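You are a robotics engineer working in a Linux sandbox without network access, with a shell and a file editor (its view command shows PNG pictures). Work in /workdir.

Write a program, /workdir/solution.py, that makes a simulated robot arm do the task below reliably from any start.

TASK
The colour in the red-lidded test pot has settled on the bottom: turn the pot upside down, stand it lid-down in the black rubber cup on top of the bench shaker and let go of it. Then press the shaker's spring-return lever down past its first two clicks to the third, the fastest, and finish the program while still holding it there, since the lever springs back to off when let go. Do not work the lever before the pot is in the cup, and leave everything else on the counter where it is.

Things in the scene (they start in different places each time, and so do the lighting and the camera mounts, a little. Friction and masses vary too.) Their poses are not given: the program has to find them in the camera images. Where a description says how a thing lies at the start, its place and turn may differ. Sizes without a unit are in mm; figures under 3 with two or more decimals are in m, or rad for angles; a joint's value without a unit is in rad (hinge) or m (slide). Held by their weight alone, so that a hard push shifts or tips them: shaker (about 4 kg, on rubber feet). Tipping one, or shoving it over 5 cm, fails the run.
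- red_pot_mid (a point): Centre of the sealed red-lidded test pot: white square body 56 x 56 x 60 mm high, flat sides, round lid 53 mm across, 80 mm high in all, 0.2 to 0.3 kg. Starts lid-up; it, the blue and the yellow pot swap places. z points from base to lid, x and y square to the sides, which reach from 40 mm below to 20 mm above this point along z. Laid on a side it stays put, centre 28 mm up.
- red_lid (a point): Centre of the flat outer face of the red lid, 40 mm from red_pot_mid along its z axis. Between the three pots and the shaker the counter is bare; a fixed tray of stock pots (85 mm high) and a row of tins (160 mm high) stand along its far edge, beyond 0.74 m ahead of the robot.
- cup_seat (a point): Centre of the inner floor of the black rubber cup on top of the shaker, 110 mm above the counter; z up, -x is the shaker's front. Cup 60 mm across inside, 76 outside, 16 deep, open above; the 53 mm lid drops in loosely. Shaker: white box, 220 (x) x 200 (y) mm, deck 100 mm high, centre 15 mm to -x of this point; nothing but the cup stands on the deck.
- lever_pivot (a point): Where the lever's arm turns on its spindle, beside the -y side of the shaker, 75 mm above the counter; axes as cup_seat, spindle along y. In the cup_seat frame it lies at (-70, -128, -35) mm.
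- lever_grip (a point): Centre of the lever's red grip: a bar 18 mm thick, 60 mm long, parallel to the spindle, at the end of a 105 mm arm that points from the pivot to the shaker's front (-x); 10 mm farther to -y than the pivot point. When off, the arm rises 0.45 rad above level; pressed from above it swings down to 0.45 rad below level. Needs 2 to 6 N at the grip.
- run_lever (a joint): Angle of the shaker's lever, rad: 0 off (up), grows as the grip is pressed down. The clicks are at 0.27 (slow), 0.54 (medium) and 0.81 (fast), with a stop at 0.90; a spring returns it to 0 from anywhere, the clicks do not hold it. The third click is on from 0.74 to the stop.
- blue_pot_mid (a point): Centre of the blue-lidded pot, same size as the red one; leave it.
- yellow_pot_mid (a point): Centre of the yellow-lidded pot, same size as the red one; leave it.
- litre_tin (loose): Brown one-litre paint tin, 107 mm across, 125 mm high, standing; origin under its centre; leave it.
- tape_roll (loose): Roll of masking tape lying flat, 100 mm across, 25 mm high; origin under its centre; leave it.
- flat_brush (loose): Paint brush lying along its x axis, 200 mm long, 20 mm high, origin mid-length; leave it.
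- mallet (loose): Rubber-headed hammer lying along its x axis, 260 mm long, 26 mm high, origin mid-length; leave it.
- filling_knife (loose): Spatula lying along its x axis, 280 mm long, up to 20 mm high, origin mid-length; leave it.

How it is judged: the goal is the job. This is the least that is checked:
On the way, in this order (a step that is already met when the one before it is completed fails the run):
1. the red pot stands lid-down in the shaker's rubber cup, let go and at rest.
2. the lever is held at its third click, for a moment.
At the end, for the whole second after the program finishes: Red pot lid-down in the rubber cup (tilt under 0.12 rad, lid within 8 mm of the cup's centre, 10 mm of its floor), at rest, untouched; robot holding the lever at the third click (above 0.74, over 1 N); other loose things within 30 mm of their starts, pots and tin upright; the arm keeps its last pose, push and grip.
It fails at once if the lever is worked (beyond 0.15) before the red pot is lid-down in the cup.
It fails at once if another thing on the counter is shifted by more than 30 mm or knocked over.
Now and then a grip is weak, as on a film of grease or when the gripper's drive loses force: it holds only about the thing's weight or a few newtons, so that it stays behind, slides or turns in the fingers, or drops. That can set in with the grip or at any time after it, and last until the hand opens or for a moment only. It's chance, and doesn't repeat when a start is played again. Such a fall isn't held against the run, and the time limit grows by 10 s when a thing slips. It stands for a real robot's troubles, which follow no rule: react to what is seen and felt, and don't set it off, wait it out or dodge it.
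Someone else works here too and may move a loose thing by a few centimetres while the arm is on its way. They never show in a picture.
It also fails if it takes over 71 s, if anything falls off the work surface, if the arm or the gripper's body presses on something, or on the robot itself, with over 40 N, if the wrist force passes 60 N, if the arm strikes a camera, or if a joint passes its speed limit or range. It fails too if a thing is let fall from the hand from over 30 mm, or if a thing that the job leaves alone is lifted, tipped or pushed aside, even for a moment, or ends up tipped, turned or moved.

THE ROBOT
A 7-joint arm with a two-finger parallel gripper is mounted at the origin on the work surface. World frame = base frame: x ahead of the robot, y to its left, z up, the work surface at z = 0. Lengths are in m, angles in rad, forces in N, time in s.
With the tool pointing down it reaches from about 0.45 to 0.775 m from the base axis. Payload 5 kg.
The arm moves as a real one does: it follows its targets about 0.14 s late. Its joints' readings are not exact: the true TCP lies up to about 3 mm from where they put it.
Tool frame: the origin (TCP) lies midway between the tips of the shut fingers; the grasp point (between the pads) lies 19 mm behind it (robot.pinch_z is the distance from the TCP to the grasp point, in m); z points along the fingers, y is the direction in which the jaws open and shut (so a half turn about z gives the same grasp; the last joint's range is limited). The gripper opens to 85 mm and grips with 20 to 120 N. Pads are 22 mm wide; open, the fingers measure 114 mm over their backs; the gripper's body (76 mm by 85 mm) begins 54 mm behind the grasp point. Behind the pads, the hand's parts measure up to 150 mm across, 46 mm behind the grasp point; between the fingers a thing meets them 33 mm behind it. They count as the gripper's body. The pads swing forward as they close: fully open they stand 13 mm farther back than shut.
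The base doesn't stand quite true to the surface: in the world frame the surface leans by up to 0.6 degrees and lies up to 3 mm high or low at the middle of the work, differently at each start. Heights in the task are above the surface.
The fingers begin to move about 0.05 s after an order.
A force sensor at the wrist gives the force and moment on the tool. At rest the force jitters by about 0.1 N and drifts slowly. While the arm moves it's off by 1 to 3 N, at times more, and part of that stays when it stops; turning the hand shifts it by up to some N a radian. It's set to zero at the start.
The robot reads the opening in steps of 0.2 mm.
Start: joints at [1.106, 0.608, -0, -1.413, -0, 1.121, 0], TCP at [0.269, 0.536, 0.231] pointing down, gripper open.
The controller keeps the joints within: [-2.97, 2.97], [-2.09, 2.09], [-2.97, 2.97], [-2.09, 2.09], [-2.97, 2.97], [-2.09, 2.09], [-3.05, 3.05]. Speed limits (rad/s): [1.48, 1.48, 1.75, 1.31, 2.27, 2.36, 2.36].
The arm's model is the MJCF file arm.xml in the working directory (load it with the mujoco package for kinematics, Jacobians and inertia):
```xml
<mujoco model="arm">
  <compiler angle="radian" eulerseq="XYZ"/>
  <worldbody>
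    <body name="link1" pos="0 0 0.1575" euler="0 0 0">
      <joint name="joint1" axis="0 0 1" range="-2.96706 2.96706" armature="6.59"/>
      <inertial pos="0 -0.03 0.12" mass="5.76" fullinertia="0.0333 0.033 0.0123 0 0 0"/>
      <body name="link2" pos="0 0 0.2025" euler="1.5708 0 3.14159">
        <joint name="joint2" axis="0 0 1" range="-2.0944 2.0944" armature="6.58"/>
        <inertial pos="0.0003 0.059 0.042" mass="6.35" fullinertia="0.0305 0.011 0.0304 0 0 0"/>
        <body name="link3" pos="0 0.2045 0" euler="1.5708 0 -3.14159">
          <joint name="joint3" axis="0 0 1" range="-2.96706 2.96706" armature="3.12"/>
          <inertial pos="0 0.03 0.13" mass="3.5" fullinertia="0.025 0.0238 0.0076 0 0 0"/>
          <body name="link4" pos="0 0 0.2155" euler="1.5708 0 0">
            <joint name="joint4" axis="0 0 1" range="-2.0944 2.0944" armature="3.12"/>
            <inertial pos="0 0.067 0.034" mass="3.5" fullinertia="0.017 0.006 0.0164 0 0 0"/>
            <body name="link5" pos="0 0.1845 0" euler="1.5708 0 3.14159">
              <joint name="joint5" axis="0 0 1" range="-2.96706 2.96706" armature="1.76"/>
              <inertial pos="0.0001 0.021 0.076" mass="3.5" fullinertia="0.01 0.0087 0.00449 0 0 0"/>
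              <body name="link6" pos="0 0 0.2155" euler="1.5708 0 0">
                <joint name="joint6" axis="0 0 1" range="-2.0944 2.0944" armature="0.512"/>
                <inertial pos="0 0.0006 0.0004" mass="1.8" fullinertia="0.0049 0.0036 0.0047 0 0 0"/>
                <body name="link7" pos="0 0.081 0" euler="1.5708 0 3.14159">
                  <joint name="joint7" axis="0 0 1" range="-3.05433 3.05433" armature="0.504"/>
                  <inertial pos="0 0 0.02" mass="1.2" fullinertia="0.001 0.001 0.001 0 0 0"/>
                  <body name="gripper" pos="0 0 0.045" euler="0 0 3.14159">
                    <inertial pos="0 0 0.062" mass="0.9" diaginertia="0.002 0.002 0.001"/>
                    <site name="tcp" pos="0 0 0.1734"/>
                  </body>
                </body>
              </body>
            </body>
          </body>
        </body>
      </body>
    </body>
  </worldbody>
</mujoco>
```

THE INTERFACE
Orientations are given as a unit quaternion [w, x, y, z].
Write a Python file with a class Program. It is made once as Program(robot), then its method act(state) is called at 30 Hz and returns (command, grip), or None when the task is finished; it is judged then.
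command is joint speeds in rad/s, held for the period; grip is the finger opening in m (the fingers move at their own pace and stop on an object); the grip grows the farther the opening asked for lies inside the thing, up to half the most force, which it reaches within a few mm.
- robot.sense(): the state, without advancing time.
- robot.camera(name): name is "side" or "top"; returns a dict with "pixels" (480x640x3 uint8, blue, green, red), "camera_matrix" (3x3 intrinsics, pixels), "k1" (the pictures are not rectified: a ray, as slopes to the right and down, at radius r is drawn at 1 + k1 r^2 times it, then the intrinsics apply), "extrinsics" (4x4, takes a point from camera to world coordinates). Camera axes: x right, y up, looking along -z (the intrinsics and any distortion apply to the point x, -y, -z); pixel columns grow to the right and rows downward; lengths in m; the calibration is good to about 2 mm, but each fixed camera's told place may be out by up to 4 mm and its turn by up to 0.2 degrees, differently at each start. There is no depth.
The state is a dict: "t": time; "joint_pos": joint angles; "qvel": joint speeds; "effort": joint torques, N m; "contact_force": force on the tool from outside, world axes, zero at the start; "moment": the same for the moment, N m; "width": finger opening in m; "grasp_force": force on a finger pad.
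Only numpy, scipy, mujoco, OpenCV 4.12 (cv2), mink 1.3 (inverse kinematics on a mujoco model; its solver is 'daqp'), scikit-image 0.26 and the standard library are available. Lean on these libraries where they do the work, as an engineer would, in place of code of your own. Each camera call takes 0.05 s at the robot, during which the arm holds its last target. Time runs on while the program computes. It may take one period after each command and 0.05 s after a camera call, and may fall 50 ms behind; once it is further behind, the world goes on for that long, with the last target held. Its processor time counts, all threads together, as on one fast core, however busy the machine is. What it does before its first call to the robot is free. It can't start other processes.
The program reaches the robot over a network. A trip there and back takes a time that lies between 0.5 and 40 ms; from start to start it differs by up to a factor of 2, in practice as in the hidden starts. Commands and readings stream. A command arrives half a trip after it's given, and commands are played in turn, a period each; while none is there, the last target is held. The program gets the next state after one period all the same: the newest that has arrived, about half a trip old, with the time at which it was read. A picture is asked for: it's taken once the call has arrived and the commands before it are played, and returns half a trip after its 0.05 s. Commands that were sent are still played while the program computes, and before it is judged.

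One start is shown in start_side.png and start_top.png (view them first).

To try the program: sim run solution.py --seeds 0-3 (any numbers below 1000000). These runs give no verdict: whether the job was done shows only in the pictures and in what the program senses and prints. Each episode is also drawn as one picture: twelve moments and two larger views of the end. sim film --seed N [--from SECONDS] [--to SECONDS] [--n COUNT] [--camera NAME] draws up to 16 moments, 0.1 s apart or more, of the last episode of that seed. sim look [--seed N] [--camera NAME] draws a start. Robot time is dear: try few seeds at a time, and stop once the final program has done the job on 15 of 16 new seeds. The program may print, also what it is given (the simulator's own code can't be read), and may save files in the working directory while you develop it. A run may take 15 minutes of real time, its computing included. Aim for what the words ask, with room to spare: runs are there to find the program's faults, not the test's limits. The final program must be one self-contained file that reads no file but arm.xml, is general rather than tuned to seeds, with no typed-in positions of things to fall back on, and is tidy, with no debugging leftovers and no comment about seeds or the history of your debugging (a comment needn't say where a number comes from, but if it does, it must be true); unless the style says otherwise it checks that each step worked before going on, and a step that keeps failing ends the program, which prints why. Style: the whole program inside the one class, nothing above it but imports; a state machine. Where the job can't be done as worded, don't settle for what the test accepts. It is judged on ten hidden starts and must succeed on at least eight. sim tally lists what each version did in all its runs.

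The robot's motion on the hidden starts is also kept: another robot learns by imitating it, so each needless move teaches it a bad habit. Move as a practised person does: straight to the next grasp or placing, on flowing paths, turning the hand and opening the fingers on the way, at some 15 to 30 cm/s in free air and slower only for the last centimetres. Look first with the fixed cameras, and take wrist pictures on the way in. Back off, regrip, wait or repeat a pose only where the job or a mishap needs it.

View /workdir/start_side.png

View /workdir/start_top.png

```bash
cd /workdir; ls -la; sim --help; sim run --help; sim look --help; sim film --help; nproc; python -V
```

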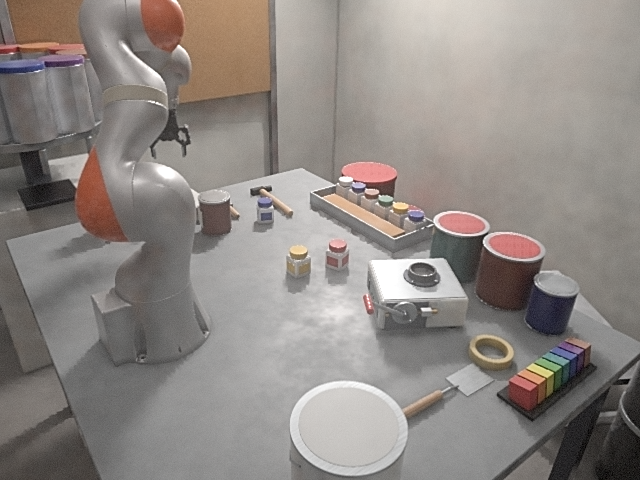

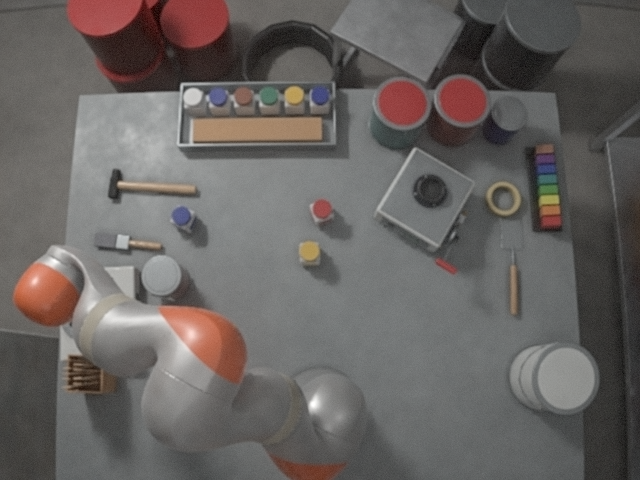

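```text
total 872
drwxr-xr-x  3 agent agent   4096 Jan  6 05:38 .
drwxr-xr-x 23 root  root    4096 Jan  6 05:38 ..
-rw-r--r--  1 agent agent   2247 Jan  1  1970 arm.xml
drwxr-xr-x  2 agent agent   4096 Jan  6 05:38 pics
-rw-r--r--  1 agent agent 444416 Jan  1  1970 start_side.png
-rw-r--r--  1 agent agent 428623 Jan  1  1970 start_top.png
usage: sim [-h] {run,look,film,tally} ...

positional arguments:
  {run,look,film,tally}

options:
  -h, --help            show this help message and exit
usage: sim run [-h] [--seeds SEEDS] [--film] program

positional arguments:
  program

options:
  -h, --help     show this help message and exit
  --seeds SEEDS
  --film
usage: sim look [-h] [--seed SEED] [--camera CAMERA]

options:
  -h, --help       show this help message and exit
  --seed SEED
  --camera CAMERA
usage: sim film [-h] [--seed SEED] [--from START] [--to STOP] [--n N]
                [--camera CAMERA]

options:
  -h, --help       show this help message and exit
  --seed SEED
  --from START
  --to STOP
  --n N
  --camera CAMERA
4
Python 3.13.15
```

```bash
cd /workdir; for s in 0 1 2 3 4 5 6 7; do sim look --seed $s; done; ls -la pics; sim tally
```

```text
picture: /workdir/pics/look_1.png
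picture: /workdir/pics/look_2.png
picture: /workdir/pics/look_3.png
picture: /workdir/pics/look_4.png
picture: /workdir/pics/look_5.png
picture: /workdir/pics/look_6.png
picture: /workdir/pics/look_7.png
picture: /workdir/pics/look_8.png
total 3580
drwxr-xr-x 2 agent agent   4096 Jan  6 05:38 .
drwxr-xr-x 3 agent agent   4096 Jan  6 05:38 ..
-rw-r--r-- 1 agent agent 450301 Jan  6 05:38 look_1.png
-rw-r--r-- 1 agent agent 459187 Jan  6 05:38 look_2.png
-rw-r--r-- 1 agent agent 452718 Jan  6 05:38 look_3.png
-rw-r--r-- 1 agent agent 455145 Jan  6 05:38 look_4.png
-rw-r--r-- 1 agent agent 444104 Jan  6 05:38 look_5.png
-rw-r--r-- 1 agent agent 448207 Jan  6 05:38 look_6.png
-rw-r--r-- 1 agent agent 479710 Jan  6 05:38 look_7.png
-rw-r--r-- 1 agent agent 448169 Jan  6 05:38 look_8.png
no runs yet
```

```bash
cd /workdir; mkdir -p data dev; cat > dev/capture.py <<'E'
import numpy as np, pickle, os, glob
class Program:
    def __init__(s, robot):
        s.r=robot
    def act(s, st):
        d={'state':st,'pinch':s.r.pinch_z}
        d['top']=[s.r.camera('top') for _ in range(3)]
        d['side']=[s.r.camera('side') for _ in range(3)]
        n=len(glob.glob('data/cap_*.pkl'))
        pickle.dump(d,open(f'data/cap_{n}.pkl','wb'))
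        print(n, os.getcwd(), s.r.sense()['t'])
        if n<2:
            print(st)
            for c in ('top','side'):
                print({k:v for k,v in d[c][0].items() if k!='pixels'})
        return None
E
time sim run dev/capture.py --seeds 0-1; ls data pics
python -c "
import cv2,numpy as np
im=[cv2.imread(f'pics/look_{i}.png') for i in range(1,9)]
print(im[0].shape)
cv2.imwrite('dev/m.png',np.vstack([np.hstack(im[0:3]),np.hstack(im[3:6])]))"
```

View /workdir/dev/m.png

```text
seed 0: ran (1.62 s)
  peaks (forces smoothed over 0.04 s; joint_speed as a share of its limit): {'wrist_N': 0.02, 'joint_speed': 0.0}
  printed:
    1 /workdir 0.3167
    {'t': 0.0, 'joint_pos': array([ 1.10599840e+00,  6.07799297e-01,  3.11297060e-06, -1.41319913e+00,
            1.00453550e-08,  1.12059423e+00,  3.07591571e-06]), 'qvel': array([-6.22025788e-04, -2.76823158e-04, -6.37009517e-04,  6.70463375e-05,
            4.06281446e-04,  8.53917620e-04, -3.25223195e-06]), 'effort': array([-1.95690918e-01, -5.84566461e+01, -5.73776024e-01,  2.38384255e+01,
           -6.52002773e-01,  3.69887086e-03,  3.30218771e-02]), 'contact_force': array([0., 0., 0.]), 'moment': array([-0.00235917, -0.001526  , -0.00354856]), 'grasp_force': 0.0, 'width': 0.085386}
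    {'camera_matrix': array([[602.75261546,   0.        , 309.55587628],
           [  0.        , 602.75261546, 237.44346116],
           [  0.        ,   0.        ,   1.        ]]), 'k1': -0.18932348844543412, 'extrinsics': array([[-0.01784073,  0.97474986, -0.22258575,  0.12345912],
           [-0.99981131, -0.01910365, -0.00352186, -0.00772749],
           [-0.00768513,  0.22248092,  0.97490675,  1.68582845],
           [ 0.        ,  0.        ,  0.        ,  1.        ]])}
    {'camera_matrix': array([[507.1891378 ,   0.        , 315.4693313 ],
           [  0.        , 507.1891378 , 235.52457445],
           [  0.        ,   0.        ,   1.        ]]), 'k1': -0.029639067558401844, 'extrinsics': array([[ 0.80586938,  0.2681459 , -0.52789422, -0.28395856],
           [-0.59206232,  0.37406954, -0.71381664, -1.04789022],
           [ 0.00606214,  0.88778925,  0.46021027,  0.77220583],
           [ 0.        ,  0.        ,  0.        ,  1.        ]])}
seed 1: ran (1.61 s)
  peaks (forces smoothed over 0.04 s; joint_speed as a share of its limit): {'wrist_N': 0.03, 'joint_speed': 0.0}
  printed:
    0 /workdir 0.3083
    {'t': 0.0, 'joint_pos': array([ 1.10600034e+00,  6.07801114e-01,  4.26434822e-07, -1.41320099e+00,
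            5.27378641e-07,  1.12059967e+00, -8.65912139e-07]), 'qvel': array([-6.03615648e-04, -3.42736700e-05,  4.83413207e-04,  3.54268037e-04,
            6.80650466e-04, -2.70961984e-04,  1.90077787e-04]), 'effort': array([-4.55768451e-01, -5.81021698e+01, -6.76494123e-01,  2.40106738e+01,
           -6.34559299e-01, -7.65933549e-03,  3.24543223e-02]), 'contact_force': array([0., 0., 0.]), 'moment': array([ 0.00350175, -0.00801185,  0.00237039]), 'grasp_force': 0.0, 'width': 0.085386}
    {'camera_matrix': array([[602.75261546,   0.        , 309.55587628],
           [  0.        , 602.75261546, 237.44346116],
           [  0.        ,   0.        ,   1.        ]]), 'k1': -0.18932348844543412, 'extrinsics': array([[-3.34257700e-02,  9.75025982e-01, -2.19561046e-01,
             1.22277072e-01],
           [-9.99411562e-01, -3.43001592e-02, -1.70546727e-04,
             1.24092015e-02],
           [-7.69726632e-03,  2.19426147e-01,  9.75598748e-01,
             1.70869688e+00],
           [ 0.00000000e+00,  0.00000000e+00,  0.00000000e+00,
             1.00000000e+00]])}
    {'camera_matrix': array([[507.1891378 ,   0.        , 315.4693313 ],
           [  0.        , 507.1891378 , 235.52457445],
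           [  0.        ,   0.        ,   1.        ]]), 'k1': -0.029639067558401844, 'extrinsics': array([[ 0.7956007 ,  0.31023729, -0.52035791, -0.27801373],
           [-0.60509071,  0.36475864, -0.7076838 , -1.02860504],
           [-0.02974486,  0.87789746,  0.47792393,  0.79618874],
           [ 0.        ,  0.        ,  0.        ,  1.        ]])}
2 run
data:
cap_0.pkl
cap_1.pkl

pics:
look_1.png
look_2.png
look_3.png
look_4.png
look_5.png
look_6.png
look_7.png
look_8.png
(480, 640, 3)

real	0m3.861s
user	0m0.031s
sys	0m0.000s
```

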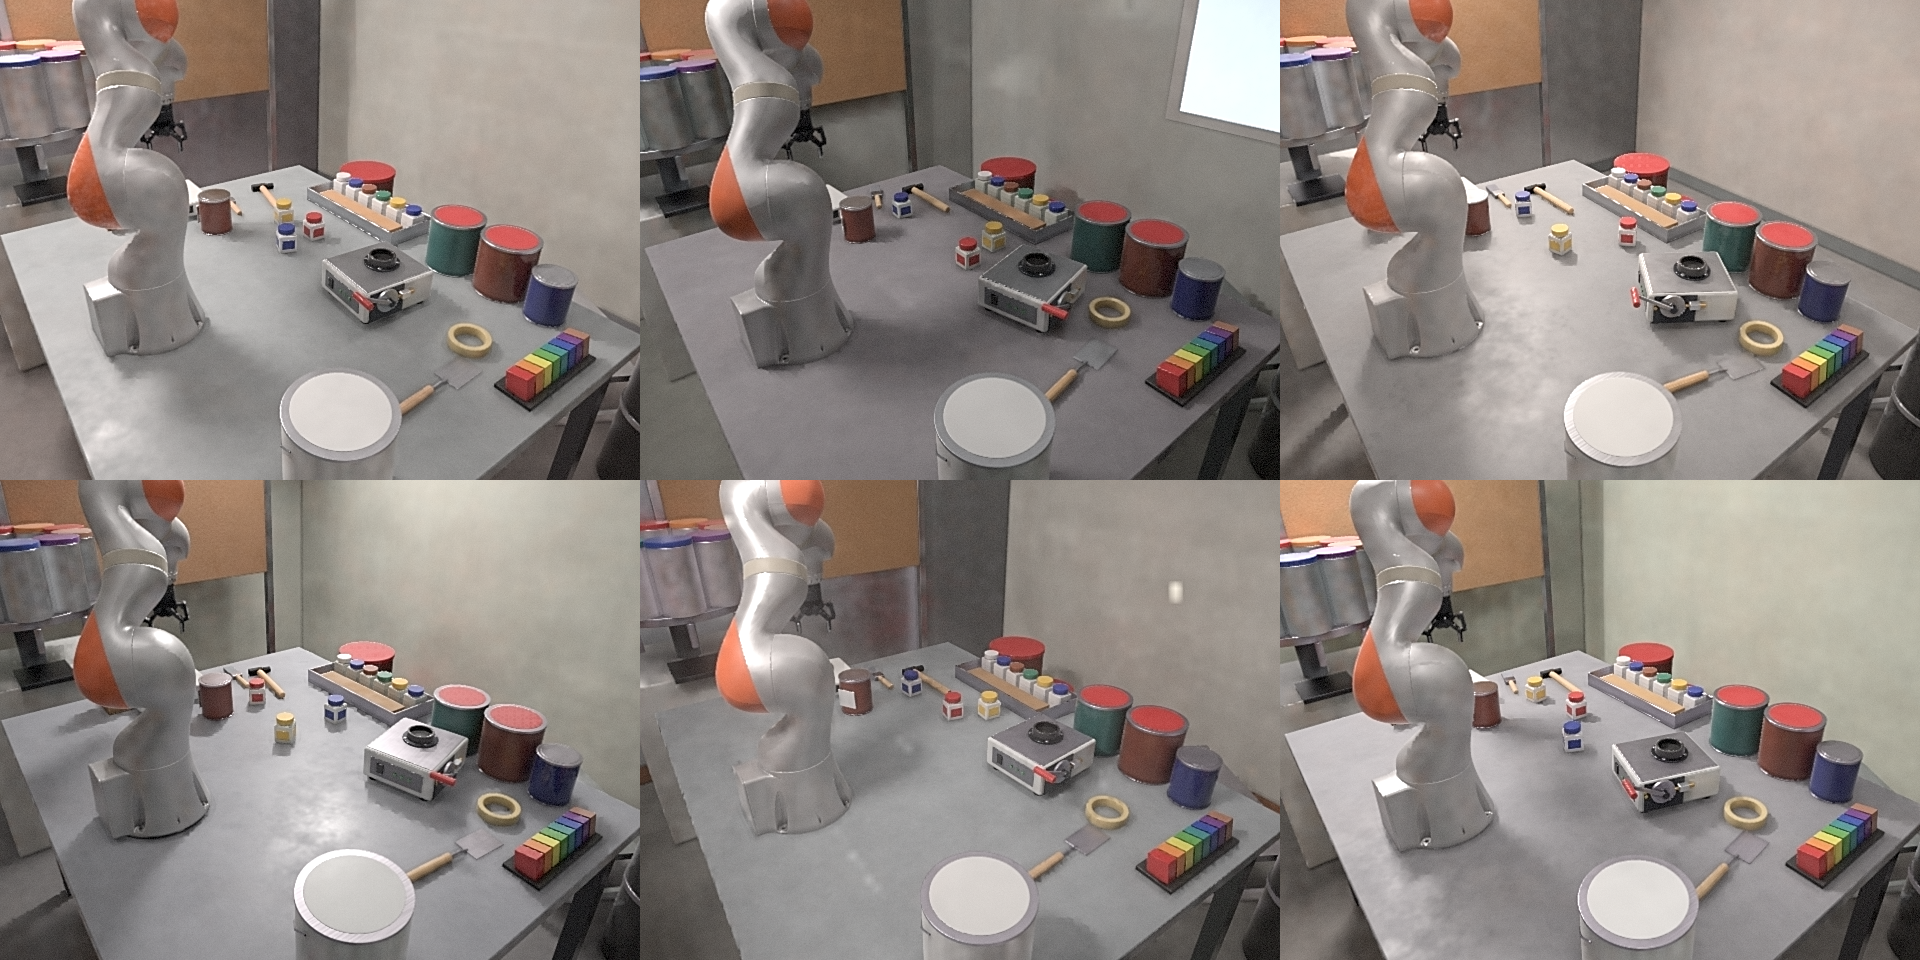

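```bash
cd /workdir; mv data/cap_0.pkl data/s1.pkl; mv data/cap_1.pkl data/s0.pkl
cat > dev/capture.py <<'E'
import numpy as np, pickle
class Program:
    def __init__(s, robot):
        s.r=robot
    def act(s, st):
        d={'state':st,'pinch':s.r.pinch_z}
        d['top']=[s.r.camera('top') for _ in range(2)]
        d['side']=[s.r.camera('side') for _ in range(2)]
        pickle.dump(d,open('data/tmp.pkl','wb'))
        return None
E
for s in $(seq 2 23); do sim run dev/capture.py --seeds $s >/dev/null; mv data/tmp.pkl data/s$s.pkl; done
python -c "
import cv2,numpy as np,pickle
D=[pickle.load(open(f'data/s{i}.pkl','rb')) for i in range(24)]
print(D[0]['pinch'])
im=[d['top'][0]['pixels'][60:340,60:580] for d in D]
cv2.imwrite('dev/m.png',np.vstack([np.hstack(im[i:i+4]) for i in range(0,24,4)]))"
```

View /workdir/dev/m.png

```text
0.0187
```

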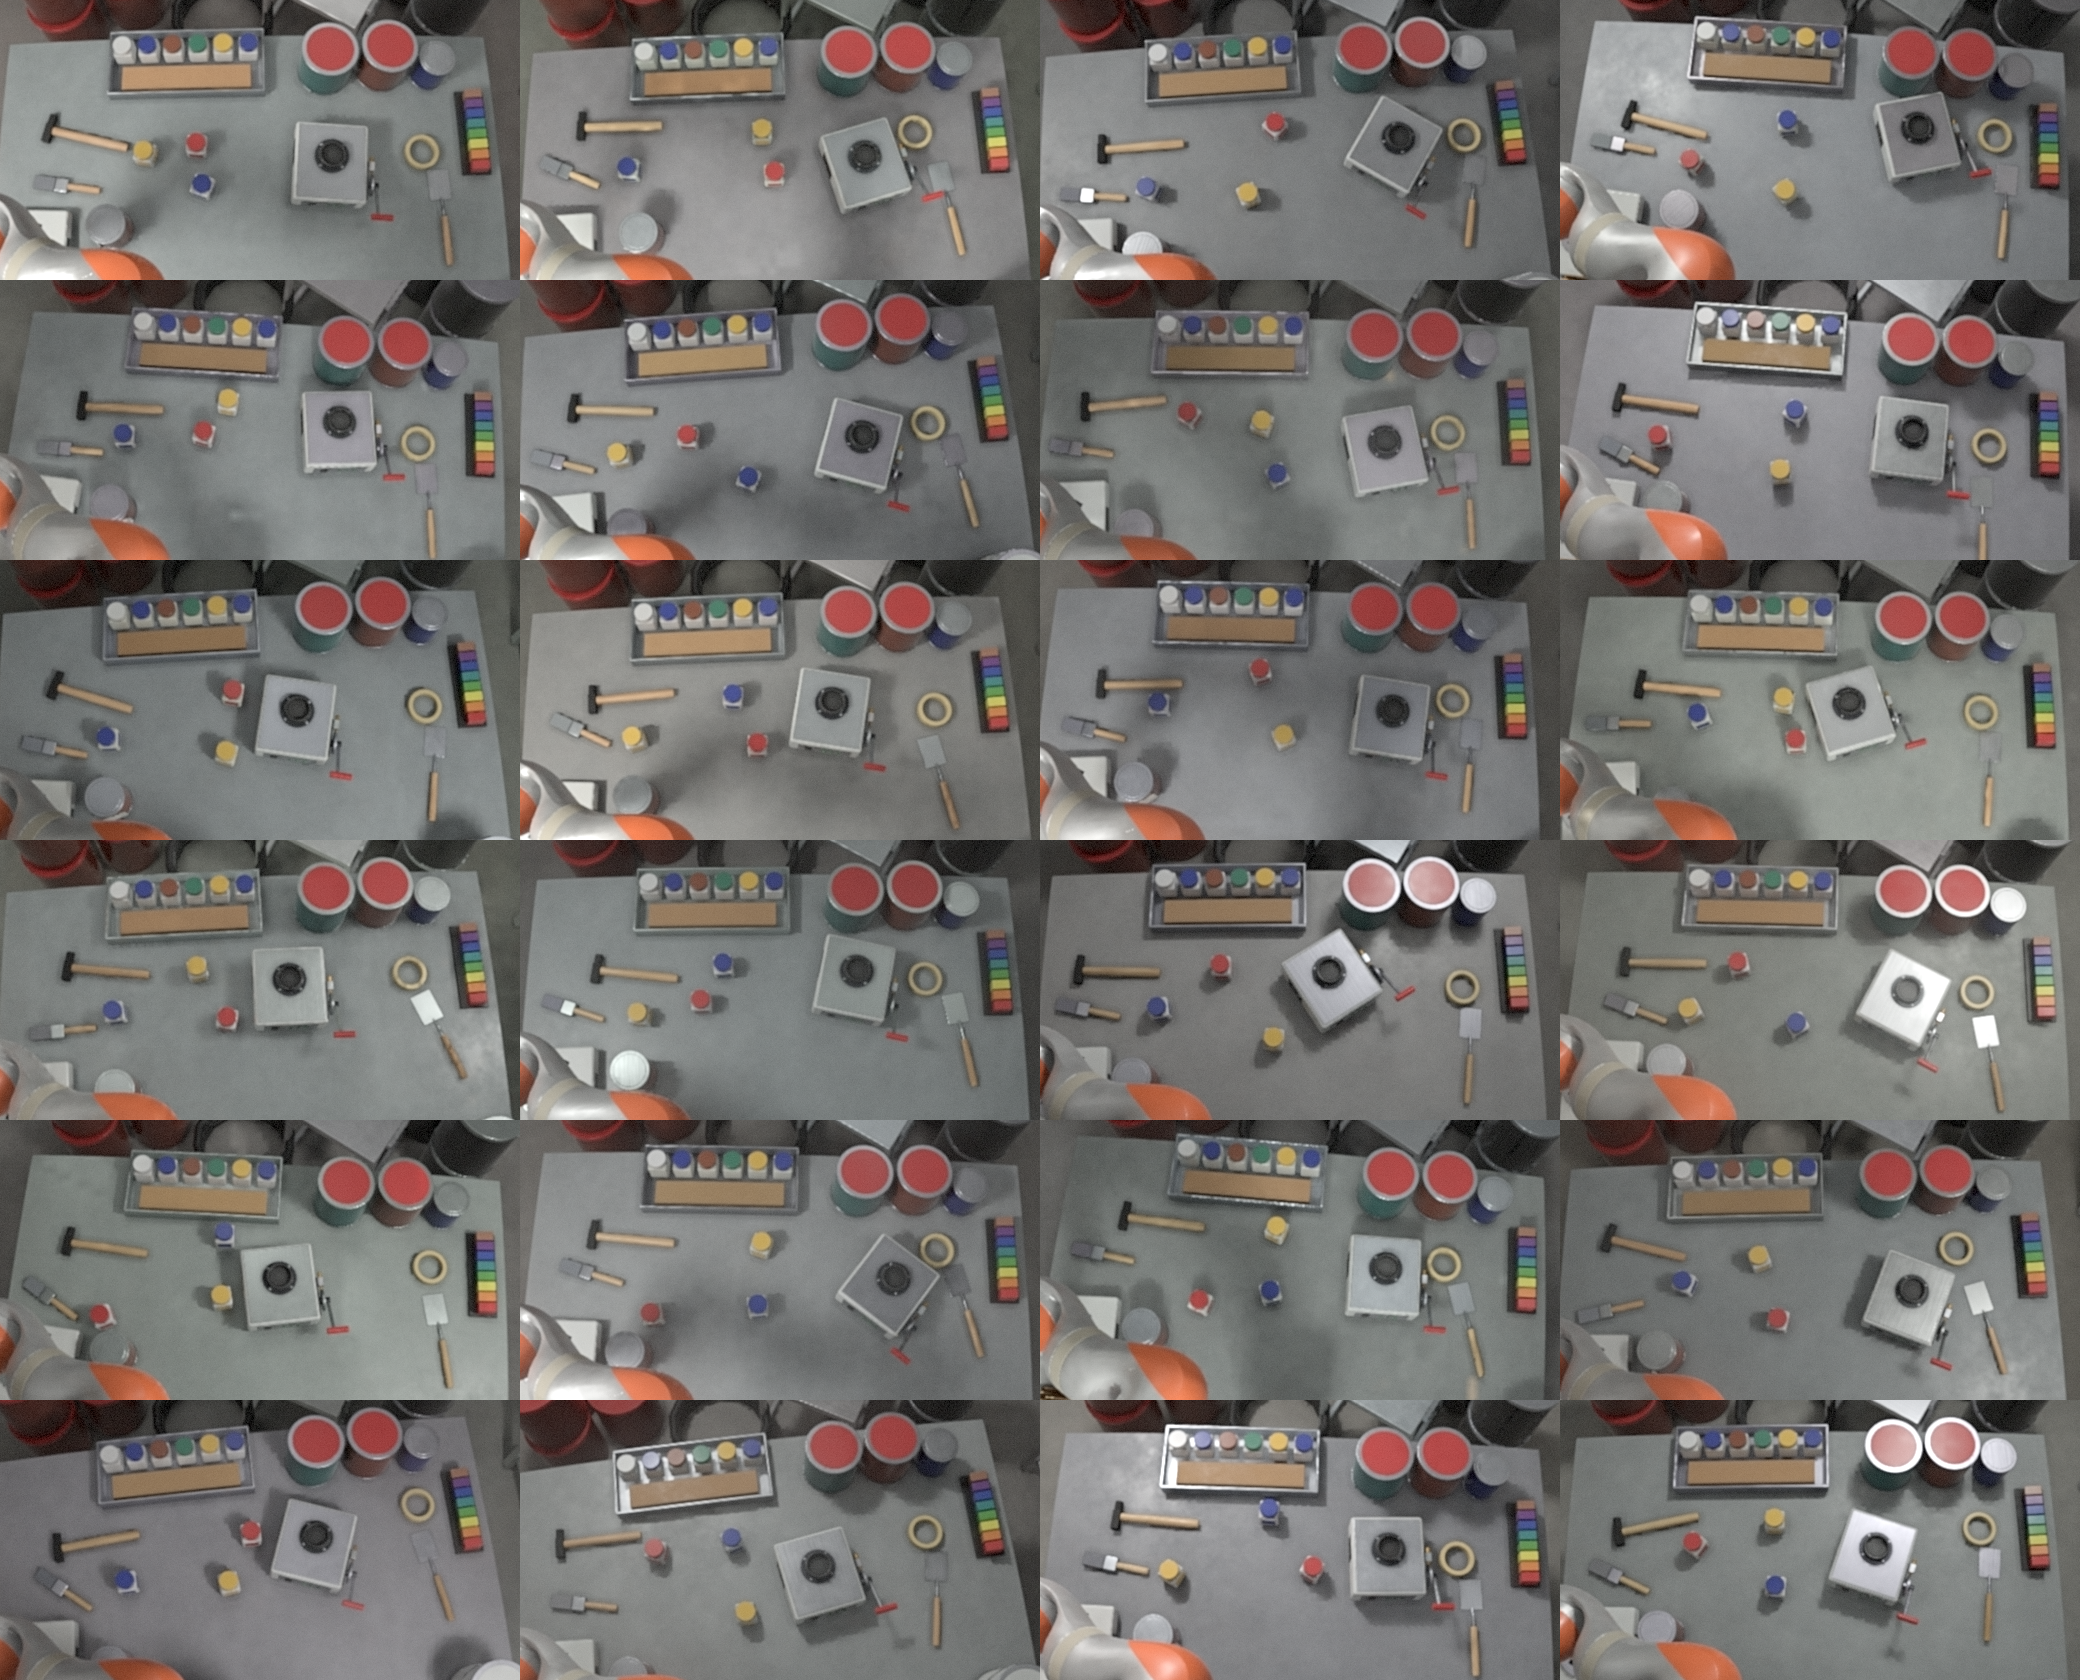

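```bash
cd /workdir; cat > dev/cam.py <<'E'
import numpy as np, cv2, pickle
def load(i): return pickle.load(open(f'/workdir/data/s{i}.pkl','rb'))
def proj(c,P):
    E=c['extrinsics']; p=(np.asarray(P,float)-E[:3,3])@E[:3,:3]
    s=np.stack([p[...,0],-p[...,1]],-1)/-p[...,2:3]
    s=s*(1+c['k1']*(s**2).sum(-1,keepdims=True)); K=c['camera_matrix']
    return s*[K[0,0],K[1,1]]+K[:2,2]
def back(c,uv,z):
    K=c['camera_matrix'];d=(np.asarray(uv,float)-K[:2,2])/K[0,0]; s=d.copy()
    for _ in range(10): s=d/(1+c['k1']*(s**2).sum())
    E=c['extrinsics']; r=E[:3,:3]@[s[0],-s[1],-1]
    return E[:3,3]+r*(z-E[2,3])/r[2]
def red(c):
    im=c['pixels'].astype(float); b,g,r=im.transpose(2,0,1)
    m=((r-g>45)&(r-b>35)&(g-b<18)).astype(np.uint8)
    n,l,st,ce=cv2.connectedComponentsWithStats(m)
    return [(back(c,ce[i],.08),st[i,4]) for i in range(1,n) if st[i,4]>50]
E
cat > dev/z.py <<'E'
import sys; sys.path.insert(0,'dev')
from cam import *
rows=[]
T=[]
for i in range(24):
    d=load(i); R=[(p,a) for p,a in red(d['top'][0]) if .35<p[0]<.75 and -.2<p[1]<.55 and a>150 and a<500]
    print(i,[(p.round(3),a) for p,a in R])
    p=R[0][0]-[0,0,.04]
    t=[]
    for c in ('top','side'):
        u=proj(d[c][0],p)
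        t.append(cv2.resize(cv2.getRectSubPix(d[c][0]['pixels'],(48,48),tuple(u)),None,fx=5,fy=5,interpolation=cv2.INTER_CUBIC))
    T.append(np.hstack(t))
cv2.imwrite('dev/m.png',np.vstack([np.hstack(T[i:i+4]) for i in range(0,24,4)]))
T=[]
for i in (0,2,14,15):
    d=load(i);t=[]
    for c in ('top','side'):
        u=proj(d[c][0],[.56,-.27,.08])
        t.append(cv2.resize(cv2.getRectSubPix(d[c][0]['pixels'],(200,150),tuple(u)),None,fx=2.5*2,fy=2.5*2,interpolation=cv2.INTER_CUBIC))
    T.append(np.hstack(t))
cv2.imwrite('dev/m2.png',np.vstack(T[:3]))
E
python dev/z.py
```

View /workdir/dev/m.png

View /workdir/dev/m2.png

```text
0 [(array([0.595, 0.146, 0.08 ]), np.int32(259))]
1 [(array([0.507, 0.   , 0.08 ]), np.int32(281))]
2 [(array([0.66 , 0.031, 0.08 ]), np.int32(254))]
3 [(array([0.5  , 0.364, 0.08 ]), np.int32(227))]
4 [(array([0.561, 0.152, 0.08 ]), np.int32(251))]
5 [(array([0.567, 0.228, 0.08 ]), np.int32(262))]
6 [(array([0.624, 0.287, 0.08 ]), np.int32(189))]
7 [(array([0.52 , 0.455, 0.08 ]), np.int32(254))]
8 [(array([0.63 , 0.033, 0.08 ]), np.int32(241))]
9 [(array([0.486, 0.04 , 0.08 ]), np.int32(266))]
10 [(array([0.67 , 0.085, 0.08 ]), np.int32(212))]
11 [(array([0.481, 0.06 , 0.08 ]), np.int32(266))]
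12 [(array([0.495, 0.065, 0.08 ]), np.int32(254))]
13 [(array([0.539, 0.204, 0.08 ]), np.int32(226))]
14 [(array([0.625, 0.198, 0.08 ]), np.int32(234))]
15 [(array([0.632, 0.235, 0.08 ]), np.int32(231))]
16 [(array([0.428, 0.432, 0.08 ]), np.int32(248))]
17 [(array([0.43 , 0.357, 0.08 ]), np.int32(209))]
18 [(array([0.438, 0.272, 0.08 ]), np.int32(264))]
19 [(array([0.444, 0.09 , 0.08 ]), np.int32(238))]
20 [(array([ 0.612, -0.027,  0.08 ]), np.int32(255))]
21 [(array([0.631, 0.307, 0.08 ]), np.int32(194))]
22 [(array([ 0.521, -0.043,  0.08 ]), np.int32(284))]
23 [(array([0.58 , 0.336, 0.08 ]), np.int32(242))]
```

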